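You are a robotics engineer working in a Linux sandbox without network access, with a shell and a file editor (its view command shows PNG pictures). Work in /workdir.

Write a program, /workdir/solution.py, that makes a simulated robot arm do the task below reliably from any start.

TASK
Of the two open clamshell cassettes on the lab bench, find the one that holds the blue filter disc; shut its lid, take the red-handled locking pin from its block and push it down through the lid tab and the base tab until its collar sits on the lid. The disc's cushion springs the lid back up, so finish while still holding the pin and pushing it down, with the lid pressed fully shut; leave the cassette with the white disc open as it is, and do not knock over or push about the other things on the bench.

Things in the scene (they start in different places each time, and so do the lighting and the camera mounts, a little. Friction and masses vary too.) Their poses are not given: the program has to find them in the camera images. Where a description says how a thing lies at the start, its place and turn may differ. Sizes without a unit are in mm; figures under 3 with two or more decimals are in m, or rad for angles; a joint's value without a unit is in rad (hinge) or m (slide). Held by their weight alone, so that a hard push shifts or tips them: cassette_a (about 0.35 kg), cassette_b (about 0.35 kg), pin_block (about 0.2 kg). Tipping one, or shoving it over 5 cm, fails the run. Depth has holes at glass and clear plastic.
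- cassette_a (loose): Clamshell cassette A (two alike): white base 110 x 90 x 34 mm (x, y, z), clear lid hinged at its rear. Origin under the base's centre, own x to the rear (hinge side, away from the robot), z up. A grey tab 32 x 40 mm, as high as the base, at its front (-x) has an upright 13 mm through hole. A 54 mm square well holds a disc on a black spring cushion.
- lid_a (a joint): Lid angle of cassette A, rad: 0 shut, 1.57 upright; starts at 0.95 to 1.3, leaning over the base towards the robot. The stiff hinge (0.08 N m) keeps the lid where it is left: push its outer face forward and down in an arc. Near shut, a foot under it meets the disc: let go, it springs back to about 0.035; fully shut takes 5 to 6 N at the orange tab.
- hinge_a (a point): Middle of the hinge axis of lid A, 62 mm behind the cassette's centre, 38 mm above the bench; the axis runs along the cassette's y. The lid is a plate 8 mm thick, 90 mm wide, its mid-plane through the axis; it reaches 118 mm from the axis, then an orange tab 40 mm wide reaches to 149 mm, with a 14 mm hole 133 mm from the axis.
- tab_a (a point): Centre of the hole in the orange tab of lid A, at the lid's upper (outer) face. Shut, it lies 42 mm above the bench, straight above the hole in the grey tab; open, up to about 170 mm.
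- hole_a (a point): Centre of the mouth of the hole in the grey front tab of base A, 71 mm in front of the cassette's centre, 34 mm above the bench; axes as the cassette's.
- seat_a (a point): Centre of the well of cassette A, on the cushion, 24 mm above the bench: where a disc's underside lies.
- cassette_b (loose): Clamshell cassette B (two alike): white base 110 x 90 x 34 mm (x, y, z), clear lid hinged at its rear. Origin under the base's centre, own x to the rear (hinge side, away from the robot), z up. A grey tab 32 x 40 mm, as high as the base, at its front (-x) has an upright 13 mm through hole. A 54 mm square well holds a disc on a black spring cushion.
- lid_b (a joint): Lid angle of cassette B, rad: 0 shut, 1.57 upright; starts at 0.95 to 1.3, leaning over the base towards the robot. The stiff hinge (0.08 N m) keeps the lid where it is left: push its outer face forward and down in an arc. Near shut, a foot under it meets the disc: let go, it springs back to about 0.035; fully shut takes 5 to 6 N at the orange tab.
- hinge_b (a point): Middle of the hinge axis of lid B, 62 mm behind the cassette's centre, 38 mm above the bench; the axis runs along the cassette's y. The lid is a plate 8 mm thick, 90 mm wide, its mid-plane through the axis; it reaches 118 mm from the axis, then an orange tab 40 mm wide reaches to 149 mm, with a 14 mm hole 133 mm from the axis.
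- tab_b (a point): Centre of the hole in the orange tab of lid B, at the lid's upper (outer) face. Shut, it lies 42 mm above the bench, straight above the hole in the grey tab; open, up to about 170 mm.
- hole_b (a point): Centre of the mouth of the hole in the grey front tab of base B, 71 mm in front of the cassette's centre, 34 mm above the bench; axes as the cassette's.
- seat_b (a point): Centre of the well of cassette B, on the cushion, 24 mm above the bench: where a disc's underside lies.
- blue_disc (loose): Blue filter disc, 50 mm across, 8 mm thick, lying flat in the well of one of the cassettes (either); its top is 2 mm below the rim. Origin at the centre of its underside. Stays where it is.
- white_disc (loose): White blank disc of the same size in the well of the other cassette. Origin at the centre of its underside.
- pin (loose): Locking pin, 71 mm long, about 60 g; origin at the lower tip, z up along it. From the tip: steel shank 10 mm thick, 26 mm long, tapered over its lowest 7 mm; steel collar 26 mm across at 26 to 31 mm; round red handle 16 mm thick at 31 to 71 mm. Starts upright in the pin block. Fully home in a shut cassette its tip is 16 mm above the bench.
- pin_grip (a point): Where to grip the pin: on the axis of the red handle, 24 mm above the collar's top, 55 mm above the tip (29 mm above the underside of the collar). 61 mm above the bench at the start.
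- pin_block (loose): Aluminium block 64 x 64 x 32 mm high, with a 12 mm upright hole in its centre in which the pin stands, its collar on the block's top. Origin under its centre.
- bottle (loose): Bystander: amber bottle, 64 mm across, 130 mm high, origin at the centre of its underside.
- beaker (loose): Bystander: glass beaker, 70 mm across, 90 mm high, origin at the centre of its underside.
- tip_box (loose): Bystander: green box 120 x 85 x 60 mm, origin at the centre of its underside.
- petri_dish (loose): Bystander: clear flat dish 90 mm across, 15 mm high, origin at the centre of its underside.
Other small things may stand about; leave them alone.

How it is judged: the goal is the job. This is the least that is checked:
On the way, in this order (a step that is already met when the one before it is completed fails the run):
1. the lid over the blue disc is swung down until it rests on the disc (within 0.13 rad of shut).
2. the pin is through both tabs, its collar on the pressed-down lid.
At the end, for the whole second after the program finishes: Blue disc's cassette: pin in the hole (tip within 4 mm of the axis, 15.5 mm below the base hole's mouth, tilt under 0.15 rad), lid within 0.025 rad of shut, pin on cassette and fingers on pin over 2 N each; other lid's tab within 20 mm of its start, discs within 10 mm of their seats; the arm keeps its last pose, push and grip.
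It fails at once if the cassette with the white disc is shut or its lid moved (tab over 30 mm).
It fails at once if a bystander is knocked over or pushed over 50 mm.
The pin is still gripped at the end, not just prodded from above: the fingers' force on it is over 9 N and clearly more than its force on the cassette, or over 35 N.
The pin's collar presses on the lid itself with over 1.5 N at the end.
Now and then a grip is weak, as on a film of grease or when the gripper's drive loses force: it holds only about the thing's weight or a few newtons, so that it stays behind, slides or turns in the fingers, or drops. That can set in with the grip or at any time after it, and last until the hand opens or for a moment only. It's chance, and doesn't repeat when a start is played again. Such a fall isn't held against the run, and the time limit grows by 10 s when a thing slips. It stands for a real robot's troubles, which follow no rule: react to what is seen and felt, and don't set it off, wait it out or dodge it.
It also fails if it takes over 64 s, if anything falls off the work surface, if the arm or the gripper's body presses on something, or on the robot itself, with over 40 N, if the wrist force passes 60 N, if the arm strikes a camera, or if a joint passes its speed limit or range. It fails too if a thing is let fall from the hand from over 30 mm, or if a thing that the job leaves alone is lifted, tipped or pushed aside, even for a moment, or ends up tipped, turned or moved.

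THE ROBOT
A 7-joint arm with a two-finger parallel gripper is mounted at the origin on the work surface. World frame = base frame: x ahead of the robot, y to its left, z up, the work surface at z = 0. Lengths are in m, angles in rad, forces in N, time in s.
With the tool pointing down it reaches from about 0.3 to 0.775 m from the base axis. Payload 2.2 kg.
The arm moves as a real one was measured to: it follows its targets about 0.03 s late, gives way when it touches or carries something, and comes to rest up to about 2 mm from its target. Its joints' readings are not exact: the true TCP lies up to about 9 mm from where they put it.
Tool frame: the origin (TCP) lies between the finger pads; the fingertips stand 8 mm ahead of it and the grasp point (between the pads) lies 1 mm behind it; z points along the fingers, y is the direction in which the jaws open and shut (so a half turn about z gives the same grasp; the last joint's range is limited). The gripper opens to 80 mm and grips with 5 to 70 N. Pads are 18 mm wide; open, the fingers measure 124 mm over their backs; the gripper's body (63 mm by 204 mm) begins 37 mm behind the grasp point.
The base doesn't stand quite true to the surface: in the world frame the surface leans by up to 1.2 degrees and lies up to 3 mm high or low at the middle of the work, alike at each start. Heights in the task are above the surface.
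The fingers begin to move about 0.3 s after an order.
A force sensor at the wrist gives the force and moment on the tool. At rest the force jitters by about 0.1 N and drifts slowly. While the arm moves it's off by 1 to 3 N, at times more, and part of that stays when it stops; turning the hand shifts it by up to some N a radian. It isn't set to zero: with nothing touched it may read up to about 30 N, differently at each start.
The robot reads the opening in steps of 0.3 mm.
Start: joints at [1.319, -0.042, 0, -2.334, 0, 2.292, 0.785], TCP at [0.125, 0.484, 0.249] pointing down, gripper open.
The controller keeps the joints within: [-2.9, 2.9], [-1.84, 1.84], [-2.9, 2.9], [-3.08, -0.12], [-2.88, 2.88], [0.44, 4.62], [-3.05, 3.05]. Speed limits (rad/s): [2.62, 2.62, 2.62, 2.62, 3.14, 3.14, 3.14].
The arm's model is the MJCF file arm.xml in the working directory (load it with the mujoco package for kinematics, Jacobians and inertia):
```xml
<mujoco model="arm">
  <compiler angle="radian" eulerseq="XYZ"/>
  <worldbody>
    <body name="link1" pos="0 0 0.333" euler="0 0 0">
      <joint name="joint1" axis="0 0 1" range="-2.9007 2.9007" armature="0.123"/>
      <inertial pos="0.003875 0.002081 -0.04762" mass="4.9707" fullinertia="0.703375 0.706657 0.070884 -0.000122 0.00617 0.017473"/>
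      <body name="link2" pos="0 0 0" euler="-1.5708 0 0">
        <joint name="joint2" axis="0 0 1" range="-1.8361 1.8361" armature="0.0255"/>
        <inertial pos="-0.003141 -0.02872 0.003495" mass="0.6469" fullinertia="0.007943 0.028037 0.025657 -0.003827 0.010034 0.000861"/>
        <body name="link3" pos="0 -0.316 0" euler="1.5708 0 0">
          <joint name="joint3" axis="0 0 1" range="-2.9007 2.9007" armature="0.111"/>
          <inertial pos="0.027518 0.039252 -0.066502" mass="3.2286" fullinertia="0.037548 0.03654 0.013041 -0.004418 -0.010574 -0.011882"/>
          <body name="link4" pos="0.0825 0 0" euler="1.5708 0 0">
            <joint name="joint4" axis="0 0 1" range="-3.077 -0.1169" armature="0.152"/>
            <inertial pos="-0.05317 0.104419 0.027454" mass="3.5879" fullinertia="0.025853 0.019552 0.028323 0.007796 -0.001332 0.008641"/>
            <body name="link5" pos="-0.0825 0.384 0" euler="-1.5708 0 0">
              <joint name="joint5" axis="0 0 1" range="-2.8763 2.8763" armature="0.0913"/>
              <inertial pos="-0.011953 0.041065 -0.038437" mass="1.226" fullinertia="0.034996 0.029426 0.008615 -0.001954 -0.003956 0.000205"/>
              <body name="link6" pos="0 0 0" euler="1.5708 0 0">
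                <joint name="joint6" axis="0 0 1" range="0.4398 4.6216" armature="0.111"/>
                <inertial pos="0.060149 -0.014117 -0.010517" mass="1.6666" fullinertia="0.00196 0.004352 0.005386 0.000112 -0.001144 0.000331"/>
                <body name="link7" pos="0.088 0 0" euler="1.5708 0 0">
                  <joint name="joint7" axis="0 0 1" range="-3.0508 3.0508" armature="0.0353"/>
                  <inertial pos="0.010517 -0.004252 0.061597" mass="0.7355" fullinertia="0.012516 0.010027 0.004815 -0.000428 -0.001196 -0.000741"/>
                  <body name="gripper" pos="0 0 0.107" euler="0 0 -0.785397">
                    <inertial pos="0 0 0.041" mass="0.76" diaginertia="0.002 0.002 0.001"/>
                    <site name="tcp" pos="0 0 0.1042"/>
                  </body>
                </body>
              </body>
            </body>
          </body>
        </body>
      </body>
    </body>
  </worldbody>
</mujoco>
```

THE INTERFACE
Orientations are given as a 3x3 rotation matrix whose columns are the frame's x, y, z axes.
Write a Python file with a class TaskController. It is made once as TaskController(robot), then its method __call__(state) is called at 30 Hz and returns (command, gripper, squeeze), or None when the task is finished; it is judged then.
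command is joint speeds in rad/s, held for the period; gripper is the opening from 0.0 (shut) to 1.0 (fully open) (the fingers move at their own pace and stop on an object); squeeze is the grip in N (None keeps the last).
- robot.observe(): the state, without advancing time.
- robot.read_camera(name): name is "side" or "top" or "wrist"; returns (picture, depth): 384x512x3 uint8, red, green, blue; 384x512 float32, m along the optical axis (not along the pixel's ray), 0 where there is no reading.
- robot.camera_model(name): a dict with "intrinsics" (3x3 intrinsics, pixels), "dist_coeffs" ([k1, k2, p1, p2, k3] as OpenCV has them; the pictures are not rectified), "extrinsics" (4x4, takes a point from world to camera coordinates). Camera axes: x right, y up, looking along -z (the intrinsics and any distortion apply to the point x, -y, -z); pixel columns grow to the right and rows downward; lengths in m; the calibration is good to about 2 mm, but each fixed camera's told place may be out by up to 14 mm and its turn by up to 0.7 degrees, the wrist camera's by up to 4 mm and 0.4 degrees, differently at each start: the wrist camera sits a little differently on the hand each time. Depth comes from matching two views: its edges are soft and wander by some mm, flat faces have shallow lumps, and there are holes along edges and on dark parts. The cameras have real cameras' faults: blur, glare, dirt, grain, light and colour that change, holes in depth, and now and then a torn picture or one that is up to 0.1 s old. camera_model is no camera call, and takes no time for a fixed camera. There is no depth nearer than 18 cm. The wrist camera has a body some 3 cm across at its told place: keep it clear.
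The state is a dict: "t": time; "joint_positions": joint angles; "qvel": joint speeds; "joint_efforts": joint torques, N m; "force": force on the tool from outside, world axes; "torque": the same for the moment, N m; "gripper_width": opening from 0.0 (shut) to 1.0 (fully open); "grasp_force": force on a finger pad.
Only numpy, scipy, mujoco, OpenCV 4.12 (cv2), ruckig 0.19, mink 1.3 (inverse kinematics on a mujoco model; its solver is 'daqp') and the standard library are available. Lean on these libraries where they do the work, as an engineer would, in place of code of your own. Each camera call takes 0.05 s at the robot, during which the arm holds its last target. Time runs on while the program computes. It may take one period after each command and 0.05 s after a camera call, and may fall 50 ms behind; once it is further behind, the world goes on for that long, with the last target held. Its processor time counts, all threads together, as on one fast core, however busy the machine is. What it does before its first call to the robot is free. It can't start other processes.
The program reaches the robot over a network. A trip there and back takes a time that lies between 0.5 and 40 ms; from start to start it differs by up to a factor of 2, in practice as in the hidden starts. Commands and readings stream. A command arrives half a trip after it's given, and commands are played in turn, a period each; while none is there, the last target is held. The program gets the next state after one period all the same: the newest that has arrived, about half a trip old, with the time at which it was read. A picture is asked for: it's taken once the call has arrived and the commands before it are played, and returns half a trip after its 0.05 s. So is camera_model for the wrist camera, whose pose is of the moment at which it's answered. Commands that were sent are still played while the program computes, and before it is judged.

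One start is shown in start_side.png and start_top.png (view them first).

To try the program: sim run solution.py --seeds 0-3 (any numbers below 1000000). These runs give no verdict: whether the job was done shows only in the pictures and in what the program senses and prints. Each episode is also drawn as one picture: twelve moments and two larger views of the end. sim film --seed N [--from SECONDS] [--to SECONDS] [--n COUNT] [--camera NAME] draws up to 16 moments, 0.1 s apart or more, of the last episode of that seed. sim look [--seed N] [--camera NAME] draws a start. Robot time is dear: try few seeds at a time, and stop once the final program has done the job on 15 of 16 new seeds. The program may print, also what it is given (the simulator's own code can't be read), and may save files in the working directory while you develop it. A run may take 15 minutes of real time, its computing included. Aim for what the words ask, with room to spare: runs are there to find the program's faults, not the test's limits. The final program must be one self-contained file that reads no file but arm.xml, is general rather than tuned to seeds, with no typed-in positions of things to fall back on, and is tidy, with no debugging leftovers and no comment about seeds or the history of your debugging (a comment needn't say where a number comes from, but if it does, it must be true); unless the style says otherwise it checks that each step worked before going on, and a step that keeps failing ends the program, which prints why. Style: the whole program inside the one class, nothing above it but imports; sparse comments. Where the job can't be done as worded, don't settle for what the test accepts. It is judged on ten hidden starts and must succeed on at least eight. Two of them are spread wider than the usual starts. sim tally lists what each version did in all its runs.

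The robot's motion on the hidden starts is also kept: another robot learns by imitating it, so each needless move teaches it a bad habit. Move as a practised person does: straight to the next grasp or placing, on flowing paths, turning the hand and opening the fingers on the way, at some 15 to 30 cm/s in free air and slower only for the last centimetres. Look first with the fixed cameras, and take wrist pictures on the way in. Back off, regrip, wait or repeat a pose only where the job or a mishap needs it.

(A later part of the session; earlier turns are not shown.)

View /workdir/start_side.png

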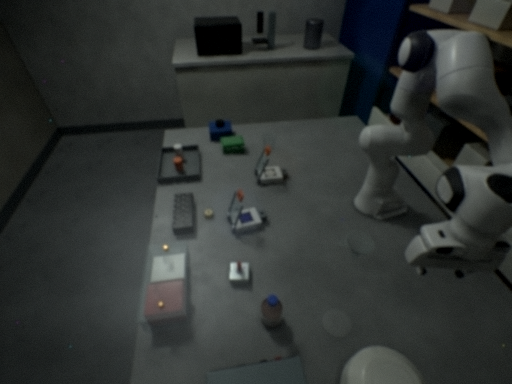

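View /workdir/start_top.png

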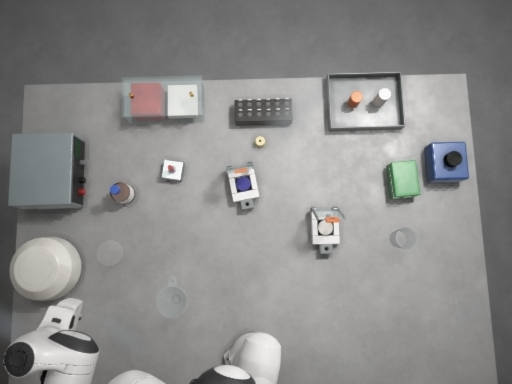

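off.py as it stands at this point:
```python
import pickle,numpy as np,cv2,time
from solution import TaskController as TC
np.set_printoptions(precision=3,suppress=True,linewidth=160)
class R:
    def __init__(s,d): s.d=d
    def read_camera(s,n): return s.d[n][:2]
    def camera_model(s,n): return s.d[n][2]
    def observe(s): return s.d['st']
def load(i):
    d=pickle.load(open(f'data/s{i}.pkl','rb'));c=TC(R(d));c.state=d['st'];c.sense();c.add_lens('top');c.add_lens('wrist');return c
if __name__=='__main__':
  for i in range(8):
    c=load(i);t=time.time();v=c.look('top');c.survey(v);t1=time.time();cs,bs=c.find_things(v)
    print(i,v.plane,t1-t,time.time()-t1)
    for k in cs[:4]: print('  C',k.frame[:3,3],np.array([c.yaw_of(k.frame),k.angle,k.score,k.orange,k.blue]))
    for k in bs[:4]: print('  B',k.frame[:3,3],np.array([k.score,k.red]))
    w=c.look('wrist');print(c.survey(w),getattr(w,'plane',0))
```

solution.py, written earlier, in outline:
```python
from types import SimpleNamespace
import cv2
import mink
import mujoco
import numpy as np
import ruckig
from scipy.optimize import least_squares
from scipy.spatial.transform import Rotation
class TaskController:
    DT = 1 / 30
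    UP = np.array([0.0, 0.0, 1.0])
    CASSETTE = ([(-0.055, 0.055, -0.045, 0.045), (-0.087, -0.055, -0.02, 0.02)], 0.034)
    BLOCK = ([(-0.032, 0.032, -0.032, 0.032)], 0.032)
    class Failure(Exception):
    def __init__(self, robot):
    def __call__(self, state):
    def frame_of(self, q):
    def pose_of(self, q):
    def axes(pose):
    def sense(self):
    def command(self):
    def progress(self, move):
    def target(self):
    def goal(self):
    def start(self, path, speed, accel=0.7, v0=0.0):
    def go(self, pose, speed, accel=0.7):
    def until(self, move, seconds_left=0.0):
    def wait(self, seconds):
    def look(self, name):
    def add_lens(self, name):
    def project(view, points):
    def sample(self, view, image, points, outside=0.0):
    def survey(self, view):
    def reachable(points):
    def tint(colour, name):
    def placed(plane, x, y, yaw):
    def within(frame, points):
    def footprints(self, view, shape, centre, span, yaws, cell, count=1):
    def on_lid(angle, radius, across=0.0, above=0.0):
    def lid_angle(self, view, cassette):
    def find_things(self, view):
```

```bash
cd /workdir; cat > v2.py <<'E'
from off import *
rows=[]
for i in range(8):
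    c=load(i);v=c.look('wrist');im=v.picture[...,::-1]
    im=(255*(im/255.)**.6).astype('u1')
    S=4
    big=cv2.resize(im,None,fx=S,fy=S,interpolation=cv2.INTER_CUBIC)
    m=cv2.resize((v.depth==0).astype('u1'),None,fx=S,fy=S,interpolation=cv2.INTER_NEAREST)
    cs,_=cv2.findContours(m,cv2.RETR_LIST,cv2.CHAIN_APPROX_NONE);cv2.drawContours(big,[k for k in cs if len(k)>200],-1,(0,255,0),1)
    rows.append(np.hstack([big[250*S:370*S,130*S:245*S],big[250*S:370*S,390*S:512*S]]))
cv2.imwrite('pics/a.png',np.vstack([np.hstack(rows[i:i+2]) for i in range(0,8,2)]))
E
python v2.py
cat > v3.py <<'E'
import pickle,sys,numpy as np
from solution import TaskController as TC
np.set_printoptions(precision=2,suppress=True,linewidth=200)
L=pickle.load(open(f'data/e{sys.argv[1]}.pkl','rb'));c=TC(None)
a,b,k=float(sys.argv[2]),float(sys.argv[3]),int(sys.argv[4]);f0=L['ticks'][0]['st']['force']
for t in [t for t in L['ticks'] if a<=t['st']['t']<=b][::k]:
    s=t['st'];p=c.pose_of(s['joint_positions'])
    print('%.3f %-7s'%(s['t'],t['tag']),p[:3]*1e3,(t['target'][:3]-p[:3])*1e3,s['force']-f0,'w%.1f g%.1f cpu%.0f'%(s['gripper_width']*80,s['grasp_force'],t['cpu']*1e3))
E
python v3.py 1 2.3 4.4 1; python v3.py 1 4.4 9.6 3;python v3.py 1 16.4 19 3; python v3.py 1 25 31 3
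```

View /workdir/pics/a.png

```text
2.300 fly     [359.65  72.18 237.03] [  9.26 -13.92  -0.81] [0.77 0.87 0.25] w0.3 g0.0 cpu0
2.333 fly     [364.13  64.35 236.81] [  9.27 -13.89  -0.83] [-0.28  0.24  0.53] w0.3 g0.0 cpu1
2.367 fly     [368.56  56.5  236.6 ] [  9.32 -13.84  -0.85] [0.21 0.8  0.44] w0.3 g0.0 cpu0
2.400 fly     [372.98  48.68 236.41] [  9.39 -13.82  -0.89] [-0.33 -0.45  1.37] w0.3 g0.0 cpu0
2.433 fly     [377.4   40.86 236.21] [  9.46 -13.8   -0.92] [-1.36 -0.81 -0.09] w0.3 g0.0 cpu1
2.467 fly     [381.83  33.05 236.  ] [  9.51 -13.8   -0.95] [-0.5  -0.29  0.02] w0.3 g0.0 cpu0
2.500 fly     [386.27  25.25 235.75] [  9.56 -13.8   -0.93] [0.04 1.08 0.08] w0.3 g0.0 cpu0
2.533 fly     [390.74  17.44 235.49] [  9.58 -13.79  -0.9 ] [-1.14  1.58  0.3 ] w0.3 g0.0 cpu0
2.567 fly     [395.22   9.65 235.23] [  9.58 -13.81  -0.87] [-0.5   0.81 -1.09] w0.3 g0.0 cpu0
2.600 fly     [399.72   1.85 234.95] [  9.58 -13.81  -0.82] [-1.2   1.16  0.42] w0.3 g0.0 cpu0
2.633 fly     [404.21  -5.96 234.67] [  9.57 -13.8   -0.78] [-0.4   0.58  0.69] w0.3 g0.0 cpu0
2.667 fly     [408.7  -13.78 234.4 ] [  9.57 -13.79  -0.74] [-0.56  0.69  1.53] w0.3 g0.0 cpu6
2.750 fly     [416.76 -27.52 233.26] [ 6.   -7.85  0.17] [ 0.12 -0.86  0.59] w0.3 g0.0 cpu1
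2.783 fly     [418.92 -30.79 232.97] [  8.32 -12.37   0.23] [-1.2   2.37  0.69] w0.3 g0.0 cpu0
2.817 fly     [421.67 -34.98 233.09] [ 10.05 -15.99  -0.12] [-2.3   2.39  0.56] w0.3 g0.0 cpu0
2.850 fly     [425.27 -40.86 233.51] [ 10.94 -17.91  -0.78] [-0.98  2.82  0.15] w0.3 g0.0 cpu1
2.883 fly     [429.53 -48.54 233.96] [ 11.17 -18.04  -1.46] [-2.23  2.92  0.69] w0.3 g0.0 cpu0
2.917 fly     [434.22 -57.51 234.16] [ 10.96 -16.86  -1.89] [-1.88  0.56  0.37] w0.3 g0.0 cpu0
2.950 fly     [439.2  -67.05 234.  ] [ 10.47 -15.13  -1.96] [-2.38 -0.39  0.98] w0.3 g0.0 cpu0
2.983 fly     [444.21 -76.5  233.41] [  9.95 -13.49  -1.6 ] [-1.58 -0.35  0.03] w0.3 g0.0 cpu0
3.017 fly     [449.14 -85.41 232.52] [  9.5  -12.37  -0.95] [-0.24 -0.74 -0.29] w0.3 g0.0 cpu0
3.050 fly     [453.95 -93.63 231.56] [  9.12 -11.85  -0.21] [-0.7  -1.86 -1.07] w0.3 g0.0 cpu4
3.142 fly     [ 462.31 -106.49  229.07] [ 5.06 -6.47  2.05] [-0.36 -0.01 -0.96] w0.3 g0.0 cpu0
3.175 fly     [ 464.16 -108.51  229.01] [  7.31 -11.57   1.9 ] [-1.16  1.76 -1.06] w0.3 g0.0 cpu0
3.208 fly     [ 466.74 -111.72  229.72] [  8.55 -15.01   0.99] [-0.53  2.9  -2.3 ] w0.3 g0.0 cpu0
3.242 fly     [ 470.09 -116.82  230.83] [  8.67 -15.95  -0.3 ] [-1.52  3.85 -1.15] w0.3 g0.0 cpu0
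3.275 fly     [ 473.8  -123.68  231.77] [  8.06 -14.48  -1.4 ] [-0.1   2.5  -0.02] w0.3 g0.0 cpu0
3.308 fly     [ 477.48 -131.52  232.16] [  7.11 -11.38  -1.93] [-1.11  1.65  0.56] w0.3 g0.0 cpu0
3.342 fly     [ 480.91 -139.34  231.87] [ 6.03 -7.65 -1.76] [-1.3  -0.94 -0.02] w0.3 g0.0 cpu0
3.375 fly     [ 484.03 -146.23  231.01] [ 4.89 -4.2  -1.  ] [-0.62 -2.06 -0.17] w0.3 g0.0 cpu0
3.408 fly     [ 486.83 -151.65  229.86] [ 3.69 -1.57  0.06] [ 0.68 -2.22  0.3 ] w0.3 g0.0 cpu2
3.442 fly     [ 489.25 -155.41  228.74] [2.5  0.05 1.12] [-0.01 -2.24  0.75] w0.3 g0.0 cpu1
3.475 fly     [ 491.26 -157.66  227.95] [1.35 0.8  1.87] [ 0.51 -1.01 -0.56] w0.3 g0.0 cpu5
3.558 fly     [ 493.48 -158.21  227.78] [-0.33  0.42  2.01] [-0.46  0.24 -0.74] w0.3 g0.0 cpu0
3.592 fly     [ 493.69 -157.66  228.25] [-0.25 -0.64  1.52] [-0.55  1.02 -0.77] w0.3 g0.0 cpu1
3.625 fly     [ 493.91 -157.43  228.76] [-0.35 -1.08  1.01] [-0.45  0.67 -0.45] w0.3 g0.0 cpu0
3.658 fly     [ 494.1  -157.58  229.17] [-0.5  -0.98  0.6 ] [-0.94  0.47 -0.28] w0.3 g0.0 cpu0
3.692 fly     [ 494.17 -157.95  229.44] [-0.57 -0.61  0.33] [-0.84  0.13 -0.31] w0.3 g0.0 cpu0
3.725 fly     [ 494.09 -158.36  229.57] [-0.5  -0.21  0.2 ] [-0.22  0.43 -0.48] w0.3 g0.0 cpu0
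3.758 fly     [ 493.94 -158.7   229.57] [-0.34  0.14  0.2 ] [-0.74  0.24 -0.74] w0.3 g0.0 cpu0
3.792 fly     [ 493.84 -158.86  229.54] [-0.25  0.3   0.23] [-0.76  0.59 -0.6 ] w0.3 g0.0 cpu0
3.825 fly     [ 493.83 -158.9   229.53] [-0.23  0.33  0.23] [-0.73  0.6  -0.68] w0.3 g0.0 cpu1
3.858 fly     [ 493.83 -158.86  229.54] [-0.24  0.3   0.23] [-0.76  0.84 -0.42] w0.3 g0.0 cpu1
3.892 fly     [ 493.86 -158.8   229.54] [-0.26  0.24  0.23] [-0.7   0.53 -0.25] w0.3 g0.0 cpu0
3.925 fly     [ 493.86 -158.78  229.55] [-0.26  0.22  0.22] [-0.73  0.47 -0.18] w0.3 g0.0 cpu0
3.958 fly     [ 493.86 -158.79  229.54] [-0.27  0.23  0.22] [-1.    0.74 -0.21] w0.3 g0.0 cpu1
3.992 fly     [ 493.87 -158.78  229.55] [-0.27  0.21  0.22] [-0.92  0.64 -0.29] w0.3 g0.0 cpu0
4.025 fly     [ 493.86 -158.78  229.54] [-0.27  0.22  0.22] [-1.28  0.38 -0.28] w0.3 g0.0 cpu0
4.058 fly     [ 493.86 -158.78  229.54] [-0.27  0.22  0.23] [-0.7   0.85 -0.3 ] w0.3 g0.0 cpu0
4.092 fly     [ 493.85 -158.79  229.54] [-0.26  0.23  0.23] [-0.94  0.92 -0.41] w0.3 g0.0 cpu1
4.125 cass    [ 493.85 -158.79  229.53] [-0.24  0.22  0.23] [-1.06  0.56 -0.52] w0.3 g0.0 cpu26
4.208 cass    [ 493.86 -158.79  229.54] [-0.07  0.22  0.23] [-0.81  0.6  -0.41] w0.3 g0.0 cpu1
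4.242 cass    [ 493.85 -158.78  229.54] [0.4  0.2  0.23] [-0.84  0.87 -0.25] w0.3 g0.0 cpu0
4.275 cass    [ 493.87 -158.76  229.54] [1.29 0.14 0.23] [-1.03  0.66 -0.61] w0.3 g0.0 cpu0
4.308 cass    [ 494.01 -158.72  229.6 ] [2.64 0.04 0.16] [-1.    0.42 -0.57] w0.3 g0.0 cpu1
4.342 cass    [ 494.53 -158.66  229.75] [ 4.33 -0.1   0.01] [-1.67  0.41 -0.35] w0.3 g0.0 cpu0
4.375 cass    [ 495.61 -158.64  229.97] [ 6.18 -0.23 -0.2 ] [-1.51  0.37  0.39] w0.3 g0.0 cpu0
4.408 cass    [ 497.42 -158.68  230.18] [ 7.92 -0.34 -0.41] [-2.21  0.39  1.01] w0.3 g0.0 cpu0
4.508 cass    [ 507.63 -158.99  230.4 ] [10.71 -0.52 -0.63] [-1.69  0.59  0.33] w0.3 g0.0 cpu0
4.608 cass    [ 522.53 -159.35  229.57] [ 9.19 -0.68  0.19] [0.01 0.01 0.72] w0.3 g0.0 cpu1
4.708 cass    [ 536.37 -159.89  228.64] [ 5.15 -0.51  1.12] [ 0.85 -1.01 -0.66] w0.3 g0.0 cpu0
4.808 cass    [ 544.79 -160.57  228.57] [0.57 0.01 1.2 ] [0.37 0.26 0.3 ] w0.3 g0.0 cpu0
4.908 cass    [ 546.66 -160.88  229.01] [-0.89  0.31  0.05] [-0.79 -0.16  0.41] w0.3 g0.0 cpu0
5.008 cass    [ 546.34 -160.78  228.61] [-0.56  0.21 -4.42] [-0.92  0.2   0.82] w0.3 g0.0 cpu1
5.108 cass    [ 545.22 -160.46  223.64] [  0.56  -0.12 -10.87] [-0.7   0.29  2.  ] w0.3 g0.0 cpu0
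5.208 cass    [ 545.2  -160.42  209.73] [  0.57  -0.15 -12.45] [-0.35  0.38  0.98] w0.3 g0.0 cpu1
5.308 cass    [ 545.36 -160.47  190.56] [ 0.42 -0.11 -8.63] [-1.19  0.37 -0.26] w0.3 g0.0 cpu0
5.408 cass    [ 545.77 -160.58  174.62] [ 0.01  0.01 -3.75] [-1.3  -0.45 -1.66] w0.3 g0.0 cpu0
5.508 arc     [ 546.07 -160.65  166.03] [-0.32  0.07  0.33] [-0.54  0.19 -0.8 ] w0.3 g0.0 cpu0
5.608 arc     [ 546.17 -160.67  164.57] [-2.01 -0.04  0.89] [-0.81  0.36 -0.09] w0.3 g0.0 cpu0
5.708 arc     [ 544.69 -160.55  164.82] [-7.37 -0.75 -0.85] [ 0.22  0.05 -0.28] w0.3 g0.0 cpu0
5.808 arc     [ 536.37 -161.04  162.72] [-11.28  -1.3   -2.42] [-0.    0.21 -0.  ] w0.3 g0.0 cpu0
5.908 arc     [ 522.4  -162.71  158.4 ] [-11.    -0.76  -3.9 ] [-0.43  1.68  0.31] w0.3 g0.4 cpu0
6.008 arc     [ 507.5  -163.81  152.22] [-9.08 -0.69 -5.16] [-0.57  0.61  0.99] w0.3 g0.3 cpu0
6.108 arc     [ 494.73 -164.66  144.08] [-8.29 -0.76 -5.98] [-0.79  1.43  0.83] w0.3 g0.2 cpu0
6.208 arc     [ 483.23 -165.52  134.17] [-7.63 -0.68 -6.38] [-0.38  0.75  1.02] w0.3 g0.2 cpu1
6.308 arc     [ 472.2  -166.11  124.01] [-6.1  -0.74 -7.81] [-0.27  0.17  0.28] w0.3 g0.2 cpu0
6.408 arc     [ 462.74 -166.47  112.77] [-4.64 -0.86 -9.23] [-0.41  1.01  1.58] w0.3 g0.1 cpu0
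6.508 arc     [ 455.21 -166.87   99.4 ] [-3.52 -0.78 -9.41] [-0.44 -0.08  0.7 ] w0.3 g0.1 cpu0
6.608 arc     [ 449.42 -167.17   85.05] [-2.39 -0.63 -9.25] [-1.28  0.39 -0.28] w0.3 g0.1 cpu0
6.708 arc     [ 445.4  -167.24   70.77] [-0.95 -0.56 -7.74] [-2.3  -1.05  1.45] w0.3 g0.1 cpu1
6.808 arc     [ 443.43 -167.11   58.36] [ 0.18 -0.62 -2.64] [-0.81  0.82 -1.44] w0.3 g0.0 cpu0
6.908 arc     [ 442.88 -166.95   52.12] [ 0.56 -0.77  1.78] [-1.17  0.05 -1.25] w0.3 g0.0 cpu0
7.008 arc     [ 443.91 -167.35   52.72] [-0.47 -0.37  1.14] [-0.53 -0.17  0.2 ] w0.3 g0.0 cpu1
7.108 arc     [ 444.49 -167.57   53.6 ] [-1.05 -0.15  0.26] [-0.68  0.26  0.43] w0.3 g0.0 cpu1
7.208 arc     [ 444.32 -167.51   53.52] [-0.87 -0.2   0.34] [-0.91 -0.27 -0.06] w0.3 g0.0 cpu0
7.308 press   [ 444.31 -167.51   53.52] [-0.87 -0.2   0.04] [-0.77  0.07  0.39] w0.3 g0.0 cpu0
7.408 press   [ 444.31 -167.49   53.5 ] [-0.87 -0.22 -0.84] [-0.76 -0.32  0.24] w0.3 g0.0 cpu0
7.508 press   [ 444.06 -167.4    53.05] [-0.62 -0.31 -1.29] [-1.08 -0.27  0.56] w0.3 g0.0 cpu0
7.608 press   [ 443.43 -167.18   51.92] [ 0.01 -0.54 -1.06] [-0.81  0.35 -0.24] w0.3 g0.0 cpu1
7.708 press   [ 443.24 -167.09   51.05] [ 0.2  -0.63 -1.09] [-0.43  0.31  0.52] w0.3 g0.1 cpu0
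7.808 press   [ 443.19 -167.08   50.36] [ 0.25 -0.64 -1.3 ] [-0.7   0.39  1.17] w0.3 g0.4 cpu0
7.908 press   [ 443.14 -167.06   49.66] [ 0.3  -0.66 -1.5 ] [-1.03  0.1   1.52] w0.3 g0.6 cpu0
8.008 press   [ 443.08 -167.04   48.92] [ 0.36 -0.68 -1.66] [-1.41  0.32  2.38] w0.3 g0.9 cpu0
8.108 press   [ 443.04 -167.01   48.21] [ 0.4  -0.71 -1.85] [-1.64  0.36  2.84] w0.3 g1.2 cpu0
8.208 press   [ 442.98 -167.     47.52] [ 0.46 -0.72 -2.06] [-2.06  0.85  3.14] w0.3 g1.5 cpu0
8.308 press   [ 443.1  -167.03   46.88] [ 0.35 -0.69 -2.32] [-2.16  0.79  4.22] w0.3 g1.8 cpu0
8.408 press   [ 443.18 -167.08   46.22] [ 0.26 -0.64 -2.56] [-2.1   0.83  4.68] w0.3 g2.2 cpu0
8.508 press   [ 443.22 -167.09   45.58] [ 0.22 -0.63 -2.82] [-2.35  0.61  5.63] w0.3 g2.6 cpu0
8.608 press   [ 443.43 -167.18   45.33] [ 0.01 -0.54 -2.87] [-2.42  1.    6.42] w0.3 g3.0 cpu0
8.708 press   [ 443.5  -167.19   45.32] [-0.06 -0.53 -2.86] [-2.74  0.74  6.9 ] w0.3 g3.3 cpu0
8.808 press   [ 443.5  -167.19   45.32] [-0.06 -0.53 -2.86] [-2.67  1.21  7.03] w0.3 g3.3 cpu1
8.908 press   [ 443.49 -167.18   45.31] [-0.05 -0.53 -2.85] [-2.76  0.88  6.8 ] w0.3 g3.3 cpu1
9.008 press   [ 443.52 -167.19   45.33] [-0.08 -0.53 -2.87] [-2.9   0.87  7.06] w0.3 g3.3 cpu0
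9.108 lift    [ 443.49 -167.19   45.31] [-0.05 -0.53 -2.64] [-2.63  0.73  6.98] w0.3 g3.3 cpu0
9.208 lift    [ 443.58 -167.22   45.36] [-0.14 -0.5   0.33] [-2.82  0.89  5.9 ] w0.3 g2.7 cpu0
9.308 lift    [ 444.38 -167.52   46.96] [-0.94 -0.2   8.07] [-1.73  1.06  0.54] w0.3 g0.9 cpu0
9.408 lift    [ 445.85 -168.06   56.11] [-2.4   0.34 15.25] [-0.62  0.67 -2.62] w0.3 g0.0 cpu2
9.508 lift    [ 446.77 -168.44   76.27] [-3.33  0.72 17.51] [-0.92  0.22 -1.56] w0.3 g0.0 cpu0
16.425 grasp   [564.16 315.96  61.89] [-0.86  0.07  0.21] [-0.52 -0.12 -0.13] w80.1 g0.0 cpu6
16.575 grasp   [564.18 315.94  61.89] [-0.88  0.08  0.21] [-0.47  0.09  0.01] w80.1 g0.0 cpu0
16.675 grasp   [564.17 315.96  61.9 ] [-0.87  0.07  0.2 ] [-0.97  0.04 -0.28] w80.1 g0.0 cpu0
16.775 grasp   [564.16 315.97  61.9 ] [-0.87  0.05  0.21] [-0.75 -0.08 -0.05] w80.1 g0.0 cpu0
16.875 grasp   [564.17 315.97  61.9 ] [-0.87  0.05  0.2 ] [-0.96 -0.08  0.04] w74.0 g0.0 cpu0
16.975 grasp   [564.17 315.96  61.89] [-0.87  0.06  0.21] [-0.79 -0.01 -0.14] w64.4 g0.0 cpu0
17.075 grasp   [564.16 315.97  61.89] [-0.86  0.05  0.21] [-0.82 -0.22 -0.2 ] w54.6 g0.0 cpu0
17.175 grasp   [564.17 315.97  61.91] [-0.88  0.05  0.2 ] [-0.87  0.14 -0.18] w44.7 g0.0 cpu0
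17.275 grasp   [564.16 315.96  61.89] [-0.86  0.06  0.21] [-1.11  0.25  0.46] w34.8 g0.0 cpu0
17.375 grasp   [564.16 315.96  61.89] [-0.86  0.06  0.21] [-1.01  0.08 -0.1 ] w24.6 g0.0 cpu1
17.475 grasp   [564.17 315.95  61.89] [-0.87  0.07  0.22] [-1.02  0.11  0.23] w15.0 g40.3 cpu0
17.575 grasp   [564.16 315.97  61.89] [-0.86  0.05  0.21] [-1.01 -0.19  0.14] w15.0 g40.0 cpu0
17.675 grasp   [564.16 315.97  61.9 ] [-0.87  0.05  0.2 ] [-1.14 -0.3   0.24] w15.0 g40.0 cpu0
17.775 grasp   [564.16 315.97  61.89] [-0.87  0.05  0.21] [-0.81 -0.13  0.29] w15.0 g40.0 cpu0
17.875 grasp   [564.15 315.96  61.88] [-0.86  0.06  0.23] [-0.99 -0.4   0.1 ] w15.0 g40.0 cpu0
17.975 carry   [564.16 315.96  61.89] [-0.86  0.06  0.24] [-0.87 -0.17  0.37] w15.0 g40.0 cpu6
18.125 carry   [564.16 315.98  61.9 ] [-0.86  0.04  1.86] [-0.75 -0.15  0.24] w15.0 g40.0 cpu0
18.225 carry   [564.37 316.07  63.02] [-1.07 -0.05  7.77] [-1.16 -0.57 -1.45] w15.0 g40.0 cpu0
18.325 carry   [565.16 316.5   70.97] [-1.87 -0.48 13.82] [-0.48  0.43 -2.32] w15.0 g40.0 cpu0
18.425 carry   [565.86 316.9   89.01] [-2.56 -0.88 16.47] [-0.52  0.42 -1.7 ] w15.0 g40.0 cpu0
18.525 carry   [565.95 316.96 113.96] [-2.66 -0.94 16.  ] [-1.27  0.5  -0.05] w15.0 g40.0 cpu0
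18.625 carry   [565.48 316.68 140.55] [-2.18 -0.65 14.41] [-0.74 -0.4  -0.93] w15.0 g40.0 cpu0
18.725 carry   [564.64 316.21 165.37] [-1.34 -0.18 14.59] [-0.38 -1.04 -0.23] w15.0 g40.0 cpu0
18.825 carry   [564.41 316.06 189.43] [-1.11 -0.04 15.53] [-0.23  0.05 -0.56] w15.0 g40.0 cpu0
18.925 carry   [564.53 316.13 214.37] [-1.24 -0.11 14.85] [-0.45  0.45 -0.59] w15.0 g40.0 cpu2
25.067 insert  [ 420.23 -171.52  104.39] [-0.49  0.7  -0.16] [-0.3  -0.11 -0.56] w15.0 g40.0 cpu1
25.167 insert  [ 420.18 -171.5   104.29] [-0.43  0.67 -0.96] [-0.42  0.11 -0.14] w15.0 g40.0 cpu0
25.267 insert  [ 419.79 -171.33  103.46] [-0.05  0.51 -1.04] [-0.28  0.08 -0.09] w15.0 g40.0 cpu1
25.367 insert  [ 419.34 -171.17  102.34] [ 0.4   0.34 -0.82] [-0.69  0.18 -0.8 ] w15.0 g40.0 cpu0
25.467 insert  [ 419.42 -171.19  101.56] [ 0.32  0.36 -0.94] [-0.75  0.07 -0.42] w15.0 g40.0 cpu1
25.567 insert  [ 419.35 -171.17  100.66] [ 0.39  0.35 -0.94] [-0.59  0.25 -0.47] w15.0 g40.0 cpu0
25.667 insert  [ 419.31 -171.15   99.73] [ 0.43  0.32 -0.9 ] [-0.18  0.17 -0.44] w15.0 g40.0 cpu0
25.767 insert  [ 419.27 -171.12   98.8 ] [ 0.48  0.29 -0.88] [-0.44  0.5  -0.3 ] w15.0 g40.0 cpu0
25.867 insert  [ 419.2  -171.12   97.9 ] [ 0.54  0.29 -0.88] [-0.62  0.66 -0.61] w15.0 g40.0 cpu0
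25.967 insert  [ 419.15 -171.09   97.  ] [ 0.59  0.27 -0.87] [-0.25  0.4  -0.26] w15.0 g40.0 cpu0
26.067 insert  [ 419.11 -171.08   96.09] [ 0.63  0.25 -0.87] [-0.21 -0.14 -0.42] w15.0 g40.0 cpu1
26.167 insert  [ 419.05 -171.05   95.17] [ 0.69  0.22 -0.85] [-0.9   0.3  -0.52] w15.0 g40.0 cpu0
26.267 insert  [ 419.01 -171.03   94.27] [ 0.73  0.21 -0.85] [-0.29 -0.02 -0.51] w15.0 g40.0 cpu0
26.367 insert  [ 419.02 -171.06   93.38] [ 0.72  0.23 -0.86] [-0.51  0.34 -0.55] w15.0 g40.0 cpu0
26.467 insert  [ 419.15 -171.08   92.55] [ 0.59  0.25 -0.93] [-0.5  0.2 -0.7] w15.0 g40.0 cpu0
26.567 insert  [ 419.3  -171.16   91.75] [ 0.45  0.33 -1.03] [-0.09  0.08 -0.5 ] w15.0 g40.0 cpu0
26.667 insert  [ 419.47 -171.22   90.98] [ 0.27  0.39 -1.16] [-0.   -0.26  0.32] w15.0 g40.0 cpu0
26.767 insert  [ 419.64 -171.27   90.19] [ 0.1   0.45 -1.27] [ 0.1  -0.47  0.68] w15.0 g40.0 cpu0
26.867 insert  [ 419.74 -171.3    89.36] [-0.    0.47 -1.34] [ 0.32 -0.42  0.37] w15.0 g40.0 cpu0
26.967 insert  [ 419.51 -171.18   88.22] [ 0.23  0.36 -1.09] [-0.26 -0.04 -0.57] w15.0 g40.0 cpu0
27.067 insert  [ 419.51 -171.16   87.22] [ 0.23  0.34 -0.99] [ 0.1  -0.05 -0.06] w15.0 g40.0 cpu2
27.167 insert  [ 419.51 -171.16   86.37] [ 0.24  0.33 -1.05] [ 0.08 -0.25 -0.12] w15.0 g40.0 cpu0
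27.267 insert  [ 419.52 -171.17   85.54] [ 0.22  0.34 -1.12] [-0.   -0.07 -0.53] w15.0 g40.0 cpu1
27.367 insert  [ 419.51 -171.17   84.61] [ 0.23  0.34 -1.09] [-0.15  0.02 -0.27] w15.0 g40.0 cpu1
27.467 insert  [ 419.51 -171.17   83.68] [ 0.23  0.34 -1.06] [-0.25 -0.11 -0.56] w15.0 g40.0 cpu0
27.567 insert  [ 419.51 -171.17   82.79] [ 0.23  0.34 -1.07] [-0.35  0.01 -0.38] w15.0 g40.0 cpu0
27.667 insert  [ 419.5  -171.16   81.89] [ 0.24  0.34 -1.07] [ 0.09 -0.18  0.09] w15.0 g40.0 cpu0
27.767 insert  [ 419.52 -171.16   81.  ] [ 0.22  0.34 -1.08] [-0.19  0.19 -0.04] w15.0 g40.0 cpu1
27.867 insert  [ 419.52 -171.16   80.09] [ 0.23  0.33 -1.07] [-0.19  0.31 -0.45] w15.0 g40.0 cpu0
27.967 insert  [ 419.51 -171.16   79.19] [ 0.24  0.34 -1.07] [ 0.05  0.37 -0.43] w15.0 g40.0 cpu0
28.067 insert  [ 419.51 -171.16   78.29] [ 0.23  0.33 -1.07] [ 0.31 -0.11 -0.14] w15.0 g40.0 cpu1
28.167 insert  [ 419.5  -171.16   77.39] [ 0.24  0.33 -1.07] [ 0.19  0.25 -0.33] w15.0 g40.0 cpu1
28.267 insert  [ 419.52 -171.16   76.51] [ 0.22  0.34 -1.09] [ 0.19 -0.18 -0.13] w15.0 g40.0 cpu1
28.367 insert  [ 419.56 -171.17   75.63] [ 0.19  0.34 -1.11] [ 0.54 -0.41 -0.37] w15.0 g40.0 cpu0
28.467 insert  [ 419.59 -171.15   74.72] [ 0.15  0.32 -1.1 ] [ 0.47 -0.2   0.  ] w15.0 g40.0 cpu0
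28.567 insert  [ 419.61 -171.15   73.82] [ 0.14  0.32 -1.09] [ 0.06 -0.38 -0.44] w15.0 g40.0 cpu0
28.667 insert  [ 419.62 -171.14   72.94] [ 0.12  0.31 -1.12] [ 0.02 -0.18 -0.62] w15.0 g40.0 cpu0
28.767 insert  [ 419.63 -171.13   72.04] [ 0.11  0.3  -1.12] [ 0.55  0.06 -0.14] w15.0 g40.0 cpu0
28.867 insert  [ 419.62 -171.13   71.13] [ 0.12  0.3  -1.11] [ 0.29  0.07 -0.25] w15.0 g40.0 cpu0
28.967 insert  [ 419.74 -171.16   70.49] [ 0.01  0.33 -1.37] [0.11 0.18 0.55] w15.0 g40.0 cpu0
29.067 insert  [ 419.73 -171.14   69.94] [ 0.01  0.31 -1.72] [0.3  0.72 1.13] w15.0 g40.0 cpu0
29.167 insert  [ 419.74 -171.16   69.14] [ 0.    0.33 -1.82] [0.04 0.78 1.67] w15.0 g40.0 cpu0
29.267 insert  [ 419.78 -171.19   68.31] [-0.04  0.36 -1.89] [-0.41  0.23  2.09] w15.0 g40.0 cpu0
29.367 insert  [ 419.78 -171.17   67.58] [-0.04  0.35 -2.06] [-0.75  0.77  2.68] w15.0 g40.0 cpu0
29.467 insert  [ 419.79 -171.19   66.89] [-0.05  0.36 -2.27] [-0.63  0.51  3.11] w15.0 g40.0 cpu1
29.567 insert  [ 419.79 -171.17   66.16] [-0.05  0.35 -2.44] [-0.45  0.39  3.98] w15.0 g40.0 cpu1
29.667 insert  [ 419.87 -171.22   65.58] [-0.12  0.39 -2.76] [-1.19  0.59  6.9 ] w15.0 g40.0 cpu0
29.767 insert  [ 420.   -171.27   65.55] [-0.26  0.45 -3.63] [-1.9   0.6   7.38] w15.0 g40.0 cpu1
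29.867 insert  [ 420.17 -171.33   65.46] [-0.43  0.5  -4.14] [-1.74  0.57  9.66] w15.0 g40.0 cpu0
29.967 insert  [ 420.46 -171.45   65.44] [-0.72  0.62 -4.12] [-1.75  0.66  9.84] w15.0 g40.0 cpu0
30.067 insert  [ 420.47 -171.46   65.44] [-0.73  0.64 -4.12] [-1.94  0.48  9.64] w15.0 g40.0 cpu1
30.167 insert  [ 420.45 -171.47   65.42] [-0.71  0.64 -4.1 ] [-1.75  0.53  9.59] w15.0 g40.0 cpu1
30.267 insert  [ 420.46 -171.47   65.43] [-0.72  0.64 -4.11] [-1.82  0.63  9.64] w15.0 g40.0 cpu2
30.367 insert  [ 420.46 -171.46   65.43] [-0.72  0.64 -4.11] [-1.86  0.49  9.71] w15.0 g40.0 cpu9
```

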